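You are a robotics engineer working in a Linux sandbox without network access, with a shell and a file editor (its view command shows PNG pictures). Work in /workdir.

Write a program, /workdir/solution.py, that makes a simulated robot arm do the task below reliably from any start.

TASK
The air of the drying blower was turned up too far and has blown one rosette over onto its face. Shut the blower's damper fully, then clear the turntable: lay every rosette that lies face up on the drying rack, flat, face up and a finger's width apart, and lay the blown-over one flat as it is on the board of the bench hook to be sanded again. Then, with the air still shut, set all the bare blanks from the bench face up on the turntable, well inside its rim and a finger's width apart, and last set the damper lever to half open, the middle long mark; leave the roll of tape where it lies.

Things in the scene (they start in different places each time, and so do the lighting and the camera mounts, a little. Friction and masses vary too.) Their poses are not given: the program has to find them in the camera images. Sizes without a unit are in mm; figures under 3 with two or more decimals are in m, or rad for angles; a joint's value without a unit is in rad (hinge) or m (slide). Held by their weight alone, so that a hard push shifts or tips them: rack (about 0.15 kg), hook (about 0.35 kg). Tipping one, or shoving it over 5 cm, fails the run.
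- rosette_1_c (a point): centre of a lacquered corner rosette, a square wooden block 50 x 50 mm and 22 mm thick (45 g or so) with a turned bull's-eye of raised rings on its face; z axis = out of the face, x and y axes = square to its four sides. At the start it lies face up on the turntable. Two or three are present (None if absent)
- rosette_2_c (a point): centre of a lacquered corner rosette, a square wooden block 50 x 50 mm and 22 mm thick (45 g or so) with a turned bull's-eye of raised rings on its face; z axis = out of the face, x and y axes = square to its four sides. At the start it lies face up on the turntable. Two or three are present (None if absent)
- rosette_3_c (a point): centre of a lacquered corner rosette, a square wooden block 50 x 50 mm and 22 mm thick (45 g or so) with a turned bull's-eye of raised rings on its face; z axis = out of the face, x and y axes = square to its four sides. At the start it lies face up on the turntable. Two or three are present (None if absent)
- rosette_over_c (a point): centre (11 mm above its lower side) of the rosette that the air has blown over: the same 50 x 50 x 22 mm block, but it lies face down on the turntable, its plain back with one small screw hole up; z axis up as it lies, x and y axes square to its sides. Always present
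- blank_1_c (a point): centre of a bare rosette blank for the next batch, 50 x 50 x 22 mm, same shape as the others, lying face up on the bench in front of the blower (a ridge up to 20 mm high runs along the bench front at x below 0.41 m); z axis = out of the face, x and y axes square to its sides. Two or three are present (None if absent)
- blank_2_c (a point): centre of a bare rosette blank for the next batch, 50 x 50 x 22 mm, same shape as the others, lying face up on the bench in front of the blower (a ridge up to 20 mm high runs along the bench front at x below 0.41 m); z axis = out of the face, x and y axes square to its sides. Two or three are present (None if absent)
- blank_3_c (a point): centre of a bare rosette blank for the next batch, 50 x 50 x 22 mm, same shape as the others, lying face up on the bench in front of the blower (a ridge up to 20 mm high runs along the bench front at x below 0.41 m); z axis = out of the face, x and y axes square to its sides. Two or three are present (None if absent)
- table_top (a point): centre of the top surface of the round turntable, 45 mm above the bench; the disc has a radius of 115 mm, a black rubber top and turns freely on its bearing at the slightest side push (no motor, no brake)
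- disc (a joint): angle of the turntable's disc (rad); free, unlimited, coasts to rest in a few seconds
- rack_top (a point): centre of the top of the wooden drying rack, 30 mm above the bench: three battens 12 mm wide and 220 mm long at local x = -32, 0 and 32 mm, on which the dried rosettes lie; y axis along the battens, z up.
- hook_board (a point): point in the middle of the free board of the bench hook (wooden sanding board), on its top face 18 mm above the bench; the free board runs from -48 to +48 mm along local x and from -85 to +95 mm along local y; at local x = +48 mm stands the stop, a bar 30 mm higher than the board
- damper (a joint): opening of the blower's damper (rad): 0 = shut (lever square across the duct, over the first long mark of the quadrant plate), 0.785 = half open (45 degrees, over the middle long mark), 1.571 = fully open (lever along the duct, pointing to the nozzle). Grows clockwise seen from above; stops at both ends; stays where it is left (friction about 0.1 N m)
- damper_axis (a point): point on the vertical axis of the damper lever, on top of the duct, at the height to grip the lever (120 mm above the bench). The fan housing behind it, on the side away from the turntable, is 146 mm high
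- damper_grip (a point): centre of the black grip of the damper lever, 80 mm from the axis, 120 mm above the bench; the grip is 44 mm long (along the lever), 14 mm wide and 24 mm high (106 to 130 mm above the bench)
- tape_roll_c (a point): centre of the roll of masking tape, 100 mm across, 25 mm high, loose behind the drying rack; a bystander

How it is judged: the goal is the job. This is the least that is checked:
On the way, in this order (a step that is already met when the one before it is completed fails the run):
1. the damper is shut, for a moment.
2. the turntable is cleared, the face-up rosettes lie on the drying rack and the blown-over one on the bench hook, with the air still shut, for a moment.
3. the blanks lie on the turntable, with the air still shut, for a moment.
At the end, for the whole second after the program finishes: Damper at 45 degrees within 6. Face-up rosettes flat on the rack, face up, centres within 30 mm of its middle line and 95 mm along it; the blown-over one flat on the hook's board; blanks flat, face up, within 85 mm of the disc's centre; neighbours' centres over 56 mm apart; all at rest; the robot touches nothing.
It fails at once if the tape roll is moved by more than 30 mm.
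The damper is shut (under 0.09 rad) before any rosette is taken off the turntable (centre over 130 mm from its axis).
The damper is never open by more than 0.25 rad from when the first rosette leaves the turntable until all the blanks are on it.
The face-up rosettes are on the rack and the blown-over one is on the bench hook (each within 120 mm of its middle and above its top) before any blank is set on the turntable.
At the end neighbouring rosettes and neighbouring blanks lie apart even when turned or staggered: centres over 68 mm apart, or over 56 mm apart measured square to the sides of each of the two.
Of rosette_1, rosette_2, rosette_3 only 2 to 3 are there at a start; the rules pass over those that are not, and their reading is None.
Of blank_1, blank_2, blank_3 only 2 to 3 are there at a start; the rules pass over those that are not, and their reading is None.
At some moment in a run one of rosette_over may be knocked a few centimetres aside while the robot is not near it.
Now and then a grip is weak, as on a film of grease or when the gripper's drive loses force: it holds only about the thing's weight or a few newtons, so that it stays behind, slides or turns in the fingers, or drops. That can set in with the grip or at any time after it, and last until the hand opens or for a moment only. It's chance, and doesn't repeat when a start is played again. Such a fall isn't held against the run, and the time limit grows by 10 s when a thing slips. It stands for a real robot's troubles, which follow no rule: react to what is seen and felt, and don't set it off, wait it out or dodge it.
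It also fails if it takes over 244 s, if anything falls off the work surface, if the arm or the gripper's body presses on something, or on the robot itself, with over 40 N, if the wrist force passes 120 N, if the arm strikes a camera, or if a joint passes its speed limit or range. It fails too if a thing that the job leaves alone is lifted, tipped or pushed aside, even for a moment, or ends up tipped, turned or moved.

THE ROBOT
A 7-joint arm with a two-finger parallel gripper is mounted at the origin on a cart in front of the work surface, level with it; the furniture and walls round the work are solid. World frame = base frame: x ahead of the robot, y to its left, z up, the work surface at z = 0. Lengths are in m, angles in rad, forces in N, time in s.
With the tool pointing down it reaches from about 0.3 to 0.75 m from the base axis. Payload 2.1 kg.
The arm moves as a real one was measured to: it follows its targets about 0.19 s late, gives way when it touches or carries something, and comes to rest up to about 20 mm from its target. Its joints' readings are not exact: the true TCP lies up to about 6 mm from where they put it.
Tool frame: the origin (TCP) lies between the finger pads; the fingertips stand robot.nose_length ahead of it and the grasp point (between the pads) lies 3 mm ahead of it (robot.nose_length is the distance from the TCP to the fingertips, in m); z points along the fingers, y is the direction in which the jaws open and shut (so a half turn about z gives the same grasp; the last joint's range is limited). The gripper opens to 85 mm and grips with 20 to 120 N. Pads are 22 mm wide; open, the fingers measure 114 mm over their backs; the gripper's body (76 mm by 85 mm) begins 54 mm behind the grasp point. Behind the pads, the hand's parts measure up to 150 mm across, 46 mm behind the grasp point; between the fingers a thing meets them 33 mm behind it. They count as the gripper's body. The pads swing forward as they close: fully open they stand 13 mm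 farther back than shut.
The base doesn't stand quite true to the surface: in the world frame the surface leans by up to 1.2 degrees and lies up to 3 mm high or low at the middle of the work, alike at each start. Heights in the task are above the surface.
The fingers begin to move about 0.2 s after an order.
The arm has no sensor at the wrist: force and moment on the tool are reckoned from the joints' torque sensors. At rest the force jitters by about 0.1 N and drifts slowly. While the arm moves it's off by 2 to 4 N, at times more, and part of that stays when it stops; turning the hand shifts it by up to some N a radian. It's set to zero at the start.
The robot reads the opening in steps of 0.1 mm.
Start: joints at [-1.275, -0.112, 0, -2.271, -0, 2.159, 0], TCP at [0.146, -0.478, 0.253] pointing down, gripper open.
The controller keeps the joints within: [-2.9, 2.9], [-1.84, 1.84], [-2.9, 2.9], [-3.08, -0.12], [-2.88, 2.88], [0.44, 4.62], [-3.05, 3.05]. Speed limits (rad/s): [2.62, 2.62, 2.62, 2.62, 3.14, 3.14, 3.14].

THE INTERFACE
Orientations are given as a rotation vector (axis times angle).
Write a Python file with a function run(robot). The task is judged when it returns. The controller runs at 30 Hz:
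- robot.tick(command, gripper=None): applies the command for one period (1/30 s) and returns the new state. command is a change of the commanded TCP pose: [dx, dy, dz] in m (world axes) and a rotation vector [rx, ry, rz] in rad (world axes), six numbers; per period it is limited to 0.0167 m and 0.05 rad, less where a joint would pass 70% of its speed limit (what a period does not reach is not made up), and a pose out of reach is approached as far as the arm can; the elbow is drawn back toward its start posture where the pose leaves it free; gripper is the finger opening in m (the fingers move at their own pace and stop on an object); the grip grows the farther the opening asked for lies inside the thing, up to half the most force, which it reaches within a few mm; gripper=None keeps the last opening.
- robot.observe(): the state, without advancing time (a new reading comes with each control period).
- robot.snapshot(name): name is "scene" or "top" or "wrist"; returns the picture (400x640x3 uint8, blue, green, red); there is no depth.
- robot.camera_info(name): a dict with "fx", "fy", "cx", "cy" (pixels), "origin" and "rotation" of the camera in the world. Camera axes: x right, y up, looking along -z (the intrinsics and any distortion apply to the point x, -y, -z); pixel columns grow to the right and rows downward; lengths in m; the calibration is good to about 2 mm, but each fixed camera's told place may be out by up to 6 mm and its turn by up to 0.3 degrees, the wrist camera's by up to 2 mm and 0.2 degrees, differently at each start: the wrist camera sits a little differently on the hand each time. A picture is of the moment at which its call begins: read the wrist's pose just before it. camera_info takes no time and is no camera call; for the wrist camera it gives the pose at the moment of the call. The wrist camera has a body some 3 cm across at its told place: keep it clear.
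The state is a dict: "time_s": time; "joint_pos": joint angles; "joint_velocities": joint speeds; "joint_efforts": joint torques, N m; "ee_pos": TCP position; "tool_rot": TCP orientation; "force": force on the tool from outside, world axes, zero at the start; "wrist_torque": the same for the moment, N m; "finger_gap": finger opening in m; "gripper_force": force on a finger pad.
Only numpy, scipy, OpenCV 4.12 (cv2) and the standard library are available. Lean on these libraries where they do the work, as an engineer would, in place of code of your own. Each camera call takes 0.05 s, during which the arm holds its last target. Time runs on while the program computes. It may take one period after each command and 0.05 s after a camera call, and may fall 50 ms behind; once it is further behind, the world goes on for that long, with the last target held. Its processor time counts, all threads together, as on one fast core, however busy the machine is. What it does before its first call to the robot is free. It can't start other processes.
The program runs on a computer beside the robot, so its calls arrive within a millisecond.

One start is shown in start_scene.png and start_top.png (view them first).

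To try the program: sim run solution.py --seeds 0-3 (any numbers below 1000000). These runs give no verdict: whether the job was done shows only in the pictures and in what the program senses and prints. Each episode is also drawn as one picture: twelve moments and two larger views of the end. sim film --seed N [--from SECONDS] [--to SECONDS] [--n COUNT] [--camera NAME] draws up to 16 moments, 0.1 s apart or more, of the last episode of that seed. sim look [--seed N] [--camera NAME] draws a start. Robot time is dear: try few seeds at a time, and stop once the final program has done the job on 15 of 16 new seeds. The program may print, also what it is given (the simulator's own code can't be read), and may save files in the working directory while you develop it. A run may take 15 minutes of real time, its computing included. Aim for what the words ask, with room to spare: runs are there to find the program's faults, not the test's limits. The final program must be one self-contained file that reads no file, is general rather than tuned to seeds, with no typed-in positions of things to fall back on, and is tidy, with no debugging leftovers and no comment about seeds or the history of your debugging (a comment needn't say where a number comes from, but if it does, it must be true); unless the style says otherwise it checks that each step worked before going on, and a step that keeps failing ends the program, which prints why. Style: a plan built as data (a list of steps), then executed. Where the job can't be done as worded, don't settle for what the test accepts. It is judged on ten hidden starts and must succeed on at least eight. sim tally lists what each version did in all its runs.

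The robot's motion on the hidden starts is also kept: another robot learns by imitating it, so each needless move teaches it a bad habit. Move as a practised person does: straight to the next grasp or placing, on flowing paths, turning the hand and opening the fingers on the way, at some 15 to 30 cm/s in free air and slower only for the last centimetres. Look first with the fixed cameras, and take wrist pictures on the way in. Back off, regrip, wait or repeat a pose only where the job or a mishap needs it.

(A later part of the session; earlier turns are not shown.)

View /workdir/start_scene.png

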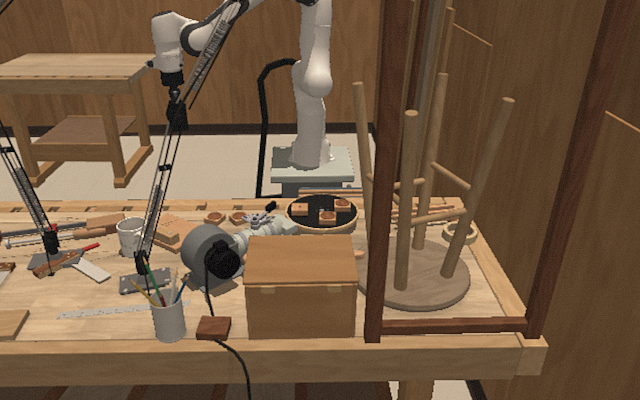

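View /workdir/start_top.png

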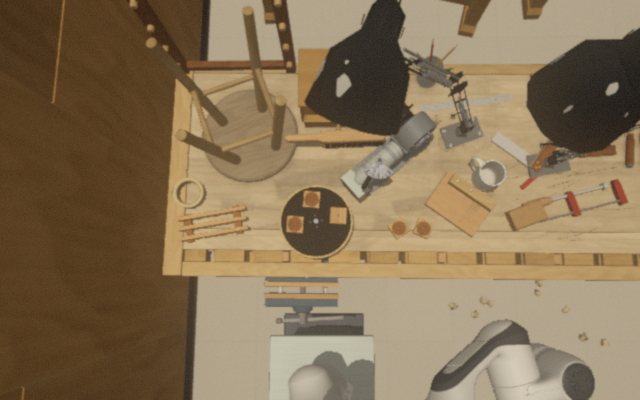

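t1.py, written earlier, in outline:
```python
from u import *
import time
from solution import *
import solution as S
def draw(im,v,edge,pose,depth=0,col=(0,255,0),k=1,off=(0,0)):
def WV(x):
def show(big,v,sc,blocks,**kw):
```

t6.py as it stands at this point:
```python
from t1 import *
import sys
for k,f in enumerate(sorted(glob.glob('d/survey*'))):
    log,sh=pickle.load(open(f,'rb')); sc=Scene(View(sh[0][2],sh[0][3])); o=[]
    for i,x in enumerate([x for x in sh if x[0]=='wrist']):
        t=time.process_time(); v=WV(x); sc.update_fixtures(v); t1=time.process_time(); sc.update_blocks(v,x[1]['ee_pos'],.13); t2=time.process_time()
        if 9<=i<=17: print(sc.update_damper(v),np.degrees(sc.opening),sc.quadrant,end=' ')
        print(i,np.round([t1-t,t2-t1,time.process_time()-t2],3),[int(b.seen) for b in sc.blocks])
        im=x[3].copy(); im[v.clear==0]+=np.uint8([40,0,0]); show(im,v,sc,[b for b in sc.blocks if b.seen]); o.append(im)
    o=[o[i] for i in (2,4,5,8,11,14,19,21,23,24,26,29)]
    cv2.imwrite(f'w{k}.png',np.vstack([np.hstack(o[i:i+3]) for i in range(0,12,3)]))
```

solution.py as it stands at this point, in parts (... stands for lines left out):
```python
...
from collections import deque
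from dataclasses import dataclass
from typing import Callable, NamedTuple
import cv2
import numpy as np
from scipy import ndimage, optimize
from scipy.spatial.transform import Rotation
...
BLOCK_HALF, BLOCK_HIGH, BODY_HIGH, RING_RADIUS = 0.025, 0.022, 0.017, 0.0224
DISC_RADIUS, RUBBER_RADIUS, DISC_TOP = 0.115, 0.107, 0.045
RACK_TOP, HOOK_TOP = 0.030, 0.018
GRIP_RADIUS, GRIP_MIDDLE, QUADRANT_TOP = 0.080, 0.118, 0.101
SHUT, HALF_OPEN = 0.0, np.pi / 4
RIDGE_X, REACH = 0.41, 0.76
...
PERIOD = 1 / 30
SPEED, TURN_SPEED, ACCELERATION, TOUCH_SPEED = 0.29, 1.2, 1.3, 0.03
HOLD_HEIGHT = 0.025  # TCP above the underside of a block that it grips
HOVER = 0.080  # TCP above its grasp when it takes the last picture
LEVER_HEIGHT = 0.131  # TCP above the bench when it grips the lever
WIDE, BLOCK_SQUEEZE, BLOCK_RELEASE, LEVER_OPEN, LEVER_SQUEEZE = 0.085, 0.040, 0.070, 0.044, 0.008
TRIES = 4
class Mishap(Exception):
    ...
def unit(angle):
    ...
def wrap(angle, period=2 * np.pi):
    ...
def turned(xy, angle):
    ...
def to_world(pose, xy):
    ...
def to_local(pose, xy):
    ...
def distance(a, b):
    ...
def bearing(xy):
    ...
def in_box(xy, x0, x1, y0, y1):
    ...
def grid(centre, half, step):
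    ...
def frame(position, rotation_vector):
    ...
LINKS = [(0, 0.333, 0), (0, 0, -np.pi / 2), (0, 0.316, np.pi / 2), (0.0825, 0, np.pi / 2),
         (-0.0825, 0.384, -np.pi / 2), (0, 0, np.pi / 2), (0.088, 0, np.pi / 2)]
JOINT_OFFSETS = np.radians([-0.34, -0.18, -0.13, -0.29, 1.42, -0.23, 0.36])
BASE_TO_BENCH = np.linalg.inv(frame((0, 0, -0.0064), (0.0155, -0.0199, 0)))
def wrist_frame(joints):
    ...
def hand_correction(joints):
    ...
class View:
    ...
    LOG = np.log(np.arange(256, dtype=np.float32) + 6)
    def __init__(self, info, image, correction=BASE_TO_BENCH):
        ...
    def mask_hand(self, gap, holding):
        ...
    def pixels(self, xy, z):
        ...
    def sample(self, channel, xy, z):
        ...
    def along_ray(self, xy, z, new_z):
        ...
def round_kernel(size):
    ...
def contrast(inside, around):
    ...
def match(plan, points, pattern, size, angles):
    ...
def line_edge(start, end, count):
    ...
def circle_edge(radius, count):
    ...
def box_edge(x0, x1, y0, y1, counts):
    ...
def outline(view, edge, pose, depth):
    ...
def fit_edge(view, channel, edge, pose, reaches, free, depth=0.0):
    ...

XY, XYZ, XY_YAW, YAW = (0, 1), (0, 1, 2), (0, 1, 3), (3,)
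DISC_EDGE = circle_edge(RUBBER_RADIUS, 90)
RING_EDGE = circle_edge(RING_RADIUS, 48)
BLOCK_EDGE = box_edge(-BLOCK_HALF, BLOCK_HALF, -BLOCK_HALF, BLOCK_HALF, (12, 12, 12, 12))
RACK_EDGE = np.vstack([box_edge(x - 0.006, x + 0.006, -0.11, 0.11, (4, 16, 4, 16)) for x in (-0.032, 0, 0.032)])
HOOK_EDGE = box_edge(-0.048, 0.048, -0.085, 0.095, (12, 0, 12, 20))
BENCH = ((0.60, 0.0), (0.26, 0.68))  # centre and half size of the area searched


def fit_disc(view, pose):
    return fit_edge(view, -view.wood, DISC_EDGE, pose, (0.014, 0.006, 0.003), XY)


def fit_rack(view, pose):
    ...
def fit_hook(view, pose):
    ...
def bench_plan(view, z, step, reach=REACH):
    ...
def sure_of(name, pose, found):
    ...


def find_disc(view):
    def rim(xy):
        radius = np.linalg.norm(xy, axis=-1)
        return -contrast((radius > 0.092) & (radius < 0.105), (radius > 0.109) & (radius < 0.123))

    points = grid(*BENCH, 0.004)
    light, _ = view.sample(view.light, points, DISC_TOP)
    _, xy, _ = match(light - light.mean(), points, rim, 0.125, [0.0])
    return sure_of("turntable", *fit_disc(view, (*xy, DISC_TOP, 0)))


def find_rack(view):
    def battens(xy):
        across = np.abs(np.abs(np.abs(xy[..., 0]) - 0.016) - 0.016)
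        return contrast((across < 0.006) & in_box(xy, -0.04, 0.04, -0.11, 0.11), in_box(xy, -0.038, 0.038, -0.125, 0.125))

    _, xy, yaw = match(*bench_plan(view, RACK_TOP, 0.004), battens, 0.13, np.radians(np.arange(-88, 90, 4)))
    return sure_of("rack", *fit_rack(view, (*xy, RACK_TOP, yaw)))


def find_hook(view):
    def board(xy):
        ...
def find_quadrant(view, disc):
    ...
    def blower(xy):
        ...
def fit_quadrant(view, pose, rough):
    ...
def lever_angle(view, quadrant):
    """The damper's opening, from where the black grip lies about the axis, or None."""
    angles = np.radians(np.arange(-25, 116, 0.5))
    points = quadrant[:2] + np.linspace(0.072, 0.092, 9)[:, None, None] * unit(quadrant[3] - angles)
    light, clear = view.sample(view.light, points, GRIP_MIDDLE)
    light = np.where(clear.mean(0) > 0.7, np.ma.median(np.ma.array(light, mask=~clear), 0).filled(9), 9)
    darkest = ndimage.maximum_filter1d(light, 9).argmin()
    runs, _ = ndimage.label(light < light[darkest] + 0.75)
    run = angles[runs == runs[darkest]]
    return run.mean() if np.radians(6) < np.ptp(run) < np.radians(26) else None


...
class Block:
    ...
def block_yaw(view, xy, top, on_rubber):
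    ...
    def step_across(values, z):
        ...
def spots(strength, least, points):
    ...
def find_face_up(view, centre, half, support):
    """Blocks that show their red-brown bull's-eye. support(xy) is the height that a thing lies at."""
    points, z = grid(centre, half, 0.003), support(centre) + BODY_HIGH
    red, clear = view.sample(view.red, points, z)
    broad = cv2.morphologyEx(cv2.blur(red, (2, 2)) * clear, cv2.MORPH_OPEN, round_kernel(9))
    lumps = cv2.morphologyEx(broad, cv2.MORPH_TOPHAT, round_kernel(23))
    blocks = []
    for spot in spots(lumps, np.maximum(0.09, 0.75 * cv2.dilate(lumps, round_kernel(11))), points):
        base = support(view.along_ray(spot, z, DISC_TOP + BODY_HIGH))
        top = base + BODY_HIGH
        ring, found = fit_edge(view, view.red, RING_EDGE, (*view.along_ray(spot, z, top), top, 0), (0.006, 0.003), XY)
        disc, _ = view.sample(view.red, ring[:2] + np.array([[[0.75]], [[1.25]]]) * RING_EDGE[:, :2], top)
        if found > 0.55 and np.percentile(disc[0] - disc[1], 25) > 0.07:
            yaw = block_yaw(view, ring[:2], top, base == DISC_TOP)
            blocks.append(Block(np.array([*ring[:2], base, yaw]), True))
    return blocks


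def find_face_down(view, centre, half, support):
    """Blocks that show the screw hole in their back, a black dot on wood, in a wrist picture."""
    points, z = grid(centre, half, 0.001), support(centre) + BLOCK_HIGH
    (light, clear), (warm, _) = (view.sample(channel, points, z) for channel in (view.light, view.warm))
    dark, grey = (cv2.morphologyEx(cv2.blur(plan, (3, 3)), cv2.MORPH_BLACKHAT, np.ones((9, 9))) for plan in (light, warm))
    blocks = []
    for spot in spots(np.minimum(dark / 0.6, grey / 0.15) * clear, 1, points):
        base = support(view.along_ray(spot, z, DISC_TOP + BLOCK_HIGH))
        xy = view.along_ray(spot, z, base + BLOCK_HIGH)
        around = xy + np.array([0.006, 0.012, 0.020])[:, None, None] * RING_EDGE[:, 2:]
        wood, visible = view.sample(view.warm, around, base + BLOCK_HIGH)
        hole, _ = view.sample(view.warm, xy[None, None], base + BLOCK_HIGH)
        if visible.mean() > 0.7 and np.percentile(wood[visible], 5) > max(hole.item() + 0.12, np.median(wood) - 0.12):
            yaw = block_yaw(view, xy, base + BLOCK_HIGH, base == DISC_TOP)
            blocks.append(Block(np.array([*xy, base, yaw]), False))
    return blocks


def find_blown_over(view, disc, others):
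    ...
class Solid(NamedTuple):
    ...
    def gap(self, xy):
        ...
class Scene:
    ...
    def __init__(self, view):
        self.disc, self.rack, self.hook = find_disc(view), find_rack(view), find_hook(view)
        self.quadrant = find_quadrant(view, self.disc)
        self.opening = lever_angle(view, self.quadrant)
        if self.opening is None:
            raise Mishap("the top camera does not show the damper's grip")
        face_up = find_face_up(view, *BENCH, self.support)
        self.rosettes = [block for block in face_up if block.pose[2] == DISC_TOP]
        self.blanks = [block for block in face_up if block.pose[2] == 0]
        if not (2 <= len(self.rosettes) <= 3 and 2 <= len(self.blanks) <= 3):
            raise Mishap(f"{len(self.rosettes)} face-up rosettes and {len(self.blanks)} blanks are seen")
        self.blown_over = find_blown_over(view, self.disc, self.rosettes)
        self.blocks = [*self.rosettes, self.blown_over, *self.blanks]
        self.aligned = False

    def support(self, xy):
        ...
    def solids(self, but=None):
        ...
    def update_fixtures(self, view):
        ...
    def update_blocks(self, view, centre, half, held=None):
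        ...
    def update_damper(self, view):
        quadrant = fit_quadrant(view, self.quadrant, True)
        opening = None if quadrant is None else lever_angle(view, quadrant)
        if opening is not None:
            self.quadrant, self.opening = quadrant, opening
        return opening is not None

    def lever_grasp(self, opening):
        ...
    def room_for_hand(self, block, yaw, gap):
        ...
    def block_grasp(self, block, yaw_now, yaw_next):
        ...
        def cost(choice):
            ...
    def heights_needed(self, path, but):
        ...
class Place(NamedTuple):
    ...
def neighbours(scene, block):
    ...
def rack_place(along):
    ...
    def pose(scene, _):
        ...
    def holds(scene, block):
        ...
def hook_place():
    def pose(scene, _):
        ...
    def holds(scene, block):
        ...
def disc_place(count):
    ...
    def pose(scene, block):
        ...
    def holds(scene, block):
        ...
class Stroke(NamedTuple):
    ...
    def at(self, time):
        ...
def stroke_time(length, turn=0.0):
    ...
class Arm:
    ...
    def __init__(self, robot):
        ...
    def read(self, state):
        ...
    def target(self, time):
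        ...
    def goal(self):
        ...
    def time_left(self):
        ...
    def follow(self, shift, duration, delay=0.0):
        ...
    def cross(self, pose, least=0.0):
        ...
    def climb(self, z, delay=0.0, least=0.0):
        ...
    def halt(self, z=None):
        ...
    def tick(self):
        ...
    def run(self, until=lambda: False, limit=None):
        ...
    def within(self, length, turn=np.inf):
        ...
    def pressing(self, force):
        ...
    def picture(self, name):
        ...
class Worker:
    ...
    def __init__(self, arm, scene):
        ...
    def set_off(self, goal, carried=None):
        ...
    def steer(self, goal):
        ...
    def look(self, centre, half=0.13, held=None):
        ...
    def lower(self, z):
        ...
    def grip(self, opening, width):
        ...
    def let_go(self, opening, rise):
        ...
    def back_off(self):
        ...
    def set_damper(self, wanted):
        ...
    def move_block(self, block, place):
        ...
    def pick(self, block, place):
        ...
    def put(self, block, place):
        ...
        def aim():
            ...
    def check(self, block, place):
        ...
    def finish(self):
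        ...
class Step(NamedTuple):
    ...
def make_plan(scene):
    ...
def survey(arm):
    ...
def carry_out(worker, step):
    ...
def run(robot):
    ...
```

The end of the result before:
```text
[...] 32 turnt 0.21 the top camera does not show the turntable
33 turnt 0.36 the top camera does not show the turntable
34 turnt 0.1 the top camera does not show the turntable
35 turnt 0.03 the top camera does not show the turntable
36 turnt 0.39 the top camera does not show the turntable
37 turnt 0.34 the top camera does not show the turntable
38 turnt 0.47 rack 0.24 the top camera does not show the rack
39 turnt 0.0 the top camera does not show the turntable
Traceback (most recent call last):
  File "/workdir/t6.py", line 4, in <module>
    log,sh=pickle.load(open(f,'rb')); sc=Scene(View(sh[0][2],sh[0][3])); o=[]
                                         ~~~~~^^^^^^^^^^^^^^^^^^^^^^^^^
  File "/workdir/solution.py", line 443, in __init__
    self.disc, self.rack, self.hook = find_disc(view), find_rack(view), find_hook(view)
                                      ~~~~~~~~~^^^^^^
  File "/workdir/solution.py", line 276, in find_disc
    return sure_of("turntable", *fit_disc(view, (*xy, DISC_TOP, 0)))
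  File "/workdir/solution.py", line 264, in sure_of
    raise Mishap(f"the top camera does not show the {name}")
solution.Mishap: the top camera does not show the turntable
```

```bash
cd /workdir; cat > t7.py <<'E'
from t1 import *
ci=pickle.load(open(sorted(glob.glob('d/start*'))[0],'rb'))['top'][0]
m=S.match
def mm(*a): r=m(*a); print(r); return r
S.match=mm; S.sure_of=lambda n,p,f:(print(p,f),p)[1]
for s in ('00','01','02'):
    v=View(ci,cv2.imread(f'tops/{s}.png')); d=find_disc(v)
    r=np.arange(.095,.125,.002); print(np.median(v.sample(v.wood,d[:2]+r[:,None,None]*DISC_EDGE[:,2:],.045)[0],1).round(2))
E
python3 t7.py
```

```text
(0.9013397693634033, array([0.50800002, 0.008     ]), 0.0)
[0.51064381 0.00928124 0.045      0.        ] 0.34444444444444444
[1.24 1.25 1.26 1.34 1.45 1.57 1.63 1.63 1.63 1.61 1.59 1.58 1.57 1.56
 1.56]
(0.9612250328063965, array([0.52399999, 0.052     ]), 0.0)
[0.52313135 0.0502386  0.045      0.        ] 0.1111111111111111
[1.28 1.28 1.28 1.33 1.45 1.61 1.7  1.72 1.71 1.69 1.66 1.64 1.63 1.62
 1.62]
(0.8670512437820435, array([0.51200002, 0.02      ]), 0.0)
[0.50961666 0.01981181 0.045      0.        ] 0.0
[1.19 1.21 1.3  1.44 1.59 1.65 1.66 1.64 1.63 1.61 1.59 1.58 1.57 1.57
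 1.57]
```

```bash
cd /workdir; python3 - <<'E'
s=open('solution.py').read()
s=s.replace('''    return sure_of("turntable", *fit_disc(view, (*xy, DISC_TOP, 0)))''','''    # Blur makes the black disc look small; leaving its height free absorbs that.
    pose = sure_of("turntable", *fit_edge(view, -view.wood, DISC_EDGE, (*xy, DISC_TOP, 0), (0.01, 0.005), XYZ))
    return np.array([*view.along_ray(pose[:2], pose[2], DISC_TOP), DISC_TOP, 0])''')
open('solution.py','w').write(s)
E
python3 t1.py; python3 t6.py
```

```text
00 turnt 0.94 rack 0.69 bench 1.0 blowe 0.83 blown 1.01 2 2 64 212 13 -39 0.63
01 turnt 0.99 rack 0.69 bench 1.0 blowe 0.8 2 face-up rosettes and 4 blanks are seen
02 turnt 0.99 rack 0.66 bench 0.98 blowe 0.87 0 face-up rosettes and 2 blanks are seen
03 turnt 0.96 rack 0.65 bench 0.98 blowe 0.83 0 face-up rosettes and 3 blanks are seen
04 turnt 0.97 rack 0.19 the top camera does not show the rack
05 turnt 0.99 rack 0.22 the top camera does not show the rack
06 turnt 0.92 rack 0.22 the top camera does not show the rack
07 turnt 1.0 rack 0.71 bench 0.98 blowe 0.82 0 face-up rosettes and 4 blanks are seen
08 turnt 0.94 rack 0.23 the top camera does not show the rack
09 turnt 0.97 rack 0.65 bench 0.93 blowe 0.88 0 face-up rosettes and 4 blanks are seen
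10 turnt 0.88 rack 0.68 bench 0.7 blowe 0.79 blown 0.97 2 3 66 215 14 -38 0.53
11 turnt 0.98 rack 0.21 the top camera does not show the rack
12 turnt 0.97 rack 0.7 bench 0.73 blowe 0.83 0 face-up rosettes and 4 blanks are seen
13 turnt 0.93 rack 0.68 bench 1.0 blowe 0.8 3 face-up rosettes and 4 blanks are seen
14 turnt 0.98 rack 0.18 the top camera does not show the rack
15 turnt 0.98 rack 0.73 bench 1.0 blowe 0.84 the top camera does not show the damper's grip
16 turnt 0.93 rack 0.69 bench 0.91 blowe 0.85 1 face-up rosettes and 4 blanks are seen
17 turnt 0.98 rack 0.76 bench 1.0 blowe 0.81 the top camera does not show the damper's grip
18 turnt 0.97 rack 0.68 bench 0.86 blowe 0.84 1 face-up rosettes and 4 blanks are seen
19 turnt 0.93 rack 0.62 bench 0.95 blowe 0.83 blown 0.8 3 3 63 214 13 -39 0.53
20 turnt 1.0 rack 0.28 the top camera does not show the rack
21 turnt 0.91 rack 0.18 the top camera does not show the rack
22 turnt 0.87 rack 0.22 the top camera does not show the rack
23 turnt 0.99 rack 0.66 bench 0.8 blowe 0.83 1 face-up rosettes and 3 blanks are seen
24 turnt 0.9 rack 0.63 bench 1.0 blowe 0.85 2 face-up rosettes and 4 blanks are seen
25 turnt 0.92 rack 0.17 the top camera does not show the rack
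26 turnt 1.0 rack 0.7 bench 0.91 blowe 0.85 2 face-up rosettes and 4 blanks are seen
27 turnt 0.98 rack 0.68 bench 0.61 blowe 0.87 0 face-up rosettes and 2 blanks are seen
28 turnt 1.0 rack 0.69 bench 1.0 blowe 0.88 blown 1.01 3 3 79 218 10 -40 0.58
29 turnt 1.0 rack 0.69 bench 0.98 blowe 0.79 0 face-up rosettes and 3 blanks are seen
30 turnt 0.97 rack 0.7 bench 0.91 blowe 0.84 2 face-up rosettes and 4 blanks are seen
31 turnt 0.96 rack 0.68 bench 0.84 blowe 0.85 the top camera does not show the damper's grip
32 turnt 0.96 rack 0.69 bench 0.95 blowe 0.85 1 face-up rosettes and 5 blanks are seen
33 turnt 0.97 rack 0.36 the top camera does not show the rack
34 turnt 0.89 rack 0.67 bench 0.98 blowe 0.84 the top camera does not show the damper's grip
35 turnt 0.96 rack 0.67 bench 0.93 blowe 0.83 blown 0.9 2 3 68 220 16 -34 0.58
36 turnt 0.94 rack 0.66 bench 1.0 blowe 0.87 the top camera does not show the damper's grip
37 turnt 0.94 rack 0.68 bench 0.75 blowe 0.8 blown 1.01 2 3 67 212 3 -41 0.6
38 turnt 0.84 rack 0.24 the top camera does not show the rack
39 turnt 1.0 rack 0.64 bench 1.0 blowe 0.85 1 face-up rosettes and 3 blanks are seen
Traceback (most recent call last):
  File "/workdir/t6.py", line 4, in <module>
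    log,sh=pickle.load(open(f,'rb')); sc=Scene(View(sh[0][2],sh[0][3])); o=[]
                                         ~~~~~^^^^^^^^^^^^^^^^^^^^^^^^^
  File "/workdir/solution.py", line 454, in __init__
    raise Mishap(f"{len(self.rosettes)} face-up rosettes and {len(self.blanks)} blanks are seen")
solution.Mishap: 0 face-up rosettes and 4 blanks are seen
```

```bash
cd /workdir; python3 - <<'E'
s=open('solution.py').read()
def rep(a,b):
    global s
    assert a in s,a
    s=s.replace(a,b)
rep('''    _, xy, yaw = match(*bench_plan(view, RACK_TOP, 0.004), battens, 0.13, np.radians(np.arange(-88, 90, 4)))''',
'''    points = grid(*BENCH, 0.004)
    warm, _ = view.sample(view.warm, points, RACK_TOP)
    strips = np.minimum(cv2.morphologyEx(warm, cv2.MORPH_TOPHAT, round_kernel(7)), 0.1)
    _, xy, yaw = match(strips, points, battens, 0.13, np.radians(np.arange(-88, 90, 4)))''')
a=s.index('        ring, found = fit_edge(view, view.red, RING_EDGE'); b=s.index('    return blocks',a)
s=s[:a]+'''        xy = view.along_ray(spot, z, top)
        redness = np.median(view.sample(view.red, grid(xy, 0.009, 0.003), top)[0])
        ring, found = fit_edge(view, np.maximum(view.red, redness - 0.13), RING_EDGE, (*xy, top, 0), (0.006, 0.003), XY)
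        if found < 0.55:
            continue
        yaw = block_yaw(view, ring[:2], top, base == DISC_TOP)
        diagonals = unit(yaw + np.pi / 4 + np.pi / 2 * np.arange(4))
        corners, _ = view.sample(view.red, ring[:2] + 0.028 * diagonals[None], top)
        if np.sort(redness - corners[0])[1] > 0.08:
            blocks.append(Block(np.array([*ring[:2], base, yaw]), True))
'''+s[b:]
rep('''grip lies about the axis, or None."""''','''grip lies about the axis, and whether it shows clearly."""''')
rep('''    return run.mean() if np.radians(6) < np.ptp(run) < np.radians(26) else None''','''    distinct = np.radians(6) < np.ptp(run) < np.radians(26)
    return (run.mean() if distinct else angles[darkest]), distinct''')
rep('''        self.opening = lever_angle(view, self.quadrant)
        if self.opening is None:
            raise Mishap("the top camera does not show the damper's grip")
        face_up = find_face_up(view, *BENCH, self.support)
''','''        self.opening, _ = lever_angle(view, self.quadrant)
        face_up = [block for block in find_face_up(view, *BENCH, self.support)
                   if block.pose[0] > RIDGE_X and distance(block.pose, (0, 0)) < REACH]
''')
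rep('''        opening = None if quadrant is None else lever_angle(view, quadrant)
        if opening is not None:
            self.quadrant, self.opening = quadrant, opening
        return opening is not None''','''        if quadrant is None:
            return False
        opening, distinct = lever_angle(view, quadrant)
        if distinct:
            self.quadrant, self.opening = quadrant, opening
        return distinct''')
rep("BENCH = ((0.60, 0.0), (0.26, 0.68))","BENCH = ((0.60, 0.0), (0.24, 0.64))")
open('solution.py','w').write(s)
E
python3 t1.py; python3 t6.py
```

```text
00 turnt 0.94 rack 0.69 bench 1.0 blowe 0.83 blown 1.01 2 2 64 212 13 -39 0.67
01 turnt 0.99 rack 0.7 bench 1.0 blowe 0.8 0 face-up rosettes and 0 blanks are seen
02 turnt 0.99 rack 0.66 bench 0.98 blowe 0.87 0 face-up rosettes and 0 blanks are seen
03 turnt 0.96 rack 0.65 bench 0.98 blowe 0.83 0 face-up rosettes and 0 blanks are seen
04 turnt 0.97 rack 0.65 bench 1.0 blowe 0.81 0 face-up rosettes and 0 blanks are seen
05 turnt 0.99 rack 0.67 bench 0.89 blowe 0.84 0 face-up rosettes and 0 blanks are seen
06 turnt 0.92 rack 0.65 bench 0.82 blowe 0.85 0 face-up rosettes and 0 blanks are seen
07 turnt 1.0 rack 0.71 bench 0.98 blowe 0.82 0 face-up rosettes and 0 blanks are seen
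08 turnt 0.94 rack 0.68 bench 0.91 blowe 0.87 0 face-up rosettes and 0 blanks are seen
09 turnt 0.97 rack 0.62 bench 0.93 blowe 0.88 0 face-up rosettes and 0 blanks are seen
10 turnt 0.88 rack 0.68 bench 0.7 blowe 0.79 2 face-up rosettes and 0 blanks are seen
11 turnt 0.98 rack 0.58 bench 1.0 blowe 0.87 0 face-up rosettes and 0 blanks are seen
12 turnt 0.97 rack 0.7 bench 0.73 blowe 0.83 0 face-up rosettes and 0 blanks are seen
13 turnt 0.93 rack 0.67 bench 1.0 blowe 0.8 blown 0.94 3 3 78 215 16 -26 0.63
14 turnt 0.98 rack 0.63 bench 1.0 blowe 0.85 0 face-up rosettes and 0 blanks are seen
15 turnt 0.98 rack 0.72 bench 1.0 blowe 0.85 0 face-up rosettes and 0 blanks are seen
16 turnt 0.93 rack 0.69 bench 0.91 blowe 0.86 0 face-up rosettes and 0 blanks are seen
17 turnt 0.98 rack 0.76 bench 1.0 blowe 0.82 blown 0.99 2 3 73 217 8 -29 0.65
18 turnt 0.97 rack 0.68 bench 0.86 blowe 0.85 0 face-up rosettes and 0 blanks are seen
19 turnt 0.93 rack 0.68 bench 0.95 blowe 0.83 2 face-up rosettes and 0 blanks are seen
20 turnt 1.0 rack 0.69 bench 0.0 the top camera does not show the bench hook
21 turnt 0.91 rack 0.71 bench 0.89 blowe 0.8 3 face-up rosettes and 1 blanks are seen
22 turnt 0.87 rack 0.63 bench 0.82 blowe 0.8 0 face-up rosettes and 0 blanks are seen
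23 turnt 0.99 rack 0.69 bench 0.8 blowe 0.83 0 face-up rosettes and 0 blanks are seen
24 turnt 0.9 rack 0.63 bench 1.0 blowe 0.85 0 face-up rosettes and 0 blanks are seen
25 turnt 0.92 rack 0.51 bench 0.86 blowe 0.85 1 face-up rosettes and 1 blanks are seen
26 turnt 1.0 rack 0.7 bench 0.91 blowe 0.85 blown 1.07 2 3 80 218 18 -25 0.61
27 turnt 0.98 rack 0.68 bench 0.61 blowe 0.87 0 face-up rosettes and 0 blanks are seen
28 turnt 1.0 rack 0.64 bench 1.0 blowe 0.88 0 face-up rosettes and 0 blanks are seen
29 turnt 1.0 rack 0.71 bench 0.98 blowe 0.79 0 face-up rosettes and 0 blanks are seen
30 turnt 0.97 rack 0.7 bench 0.91 blowe 0.84 0 face-up rosettes and 0 blanks are seen
31 turnt 0.96 rack 0.68 bench 0.84 blowe 0.85 0 face-up rosettes and 0 blanks are seen
32 turnt 0.96 rack 0.63 bench 0.95 blowe 0.85 0 face-up rosettes and 0 blanks are seen
33 turnt 0.97 rack 0.68 bench 1.0 blowe 0.83 0 face-up rosettes and 0 blanks are seen
34 turnt 0.89 rack 0.67 bench 0.98 blowe 0.84 0 face-up rosettes and 0 blanks are seen
35 turnt 0.96 rack 0.67 bench 0.93 blowe 0.83 1 face-up rosettes and 3 blanks are seen
36 turnt 0.94 rack 0.65 bench 1.0 blowe 0.88 0 face-up rosettes and 0 blanks are seen
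37 turnt 0.94 rack 0.68 bench 0.75 blowe 0.8 0 face-up rosettes and 0 blanks are seen
38 turnt 0.84 rack 0.62 bench 1.0 blowe 0.87 0 face-up rosettes and 0 blanks are seen
39 turnt 1.0 rack 0.64 bench 1.0 blowe 0.85 0 face-up rosettes and 0 blanks are seen
Traceback (most recent call last):
  File "/workdir/t6.py", line 4, in <module>
    log,sh=pickle.load(open(f,'rb')); sc=Scene(View(sh[0][2],sh[0][3])); o=[]
                                         ~~~~~^^^^^^^^^^^^^^^^^^^^^^^^^
  File "/workdir/solution.py", line 462, in __init__
    raise Mishap(f"{len(self.rosettes)} face-up rosettes and {len(self.blanks)} blanks are seen")
solution.Mishap: 0 face-up rosettes and 0 blanks are seen
```

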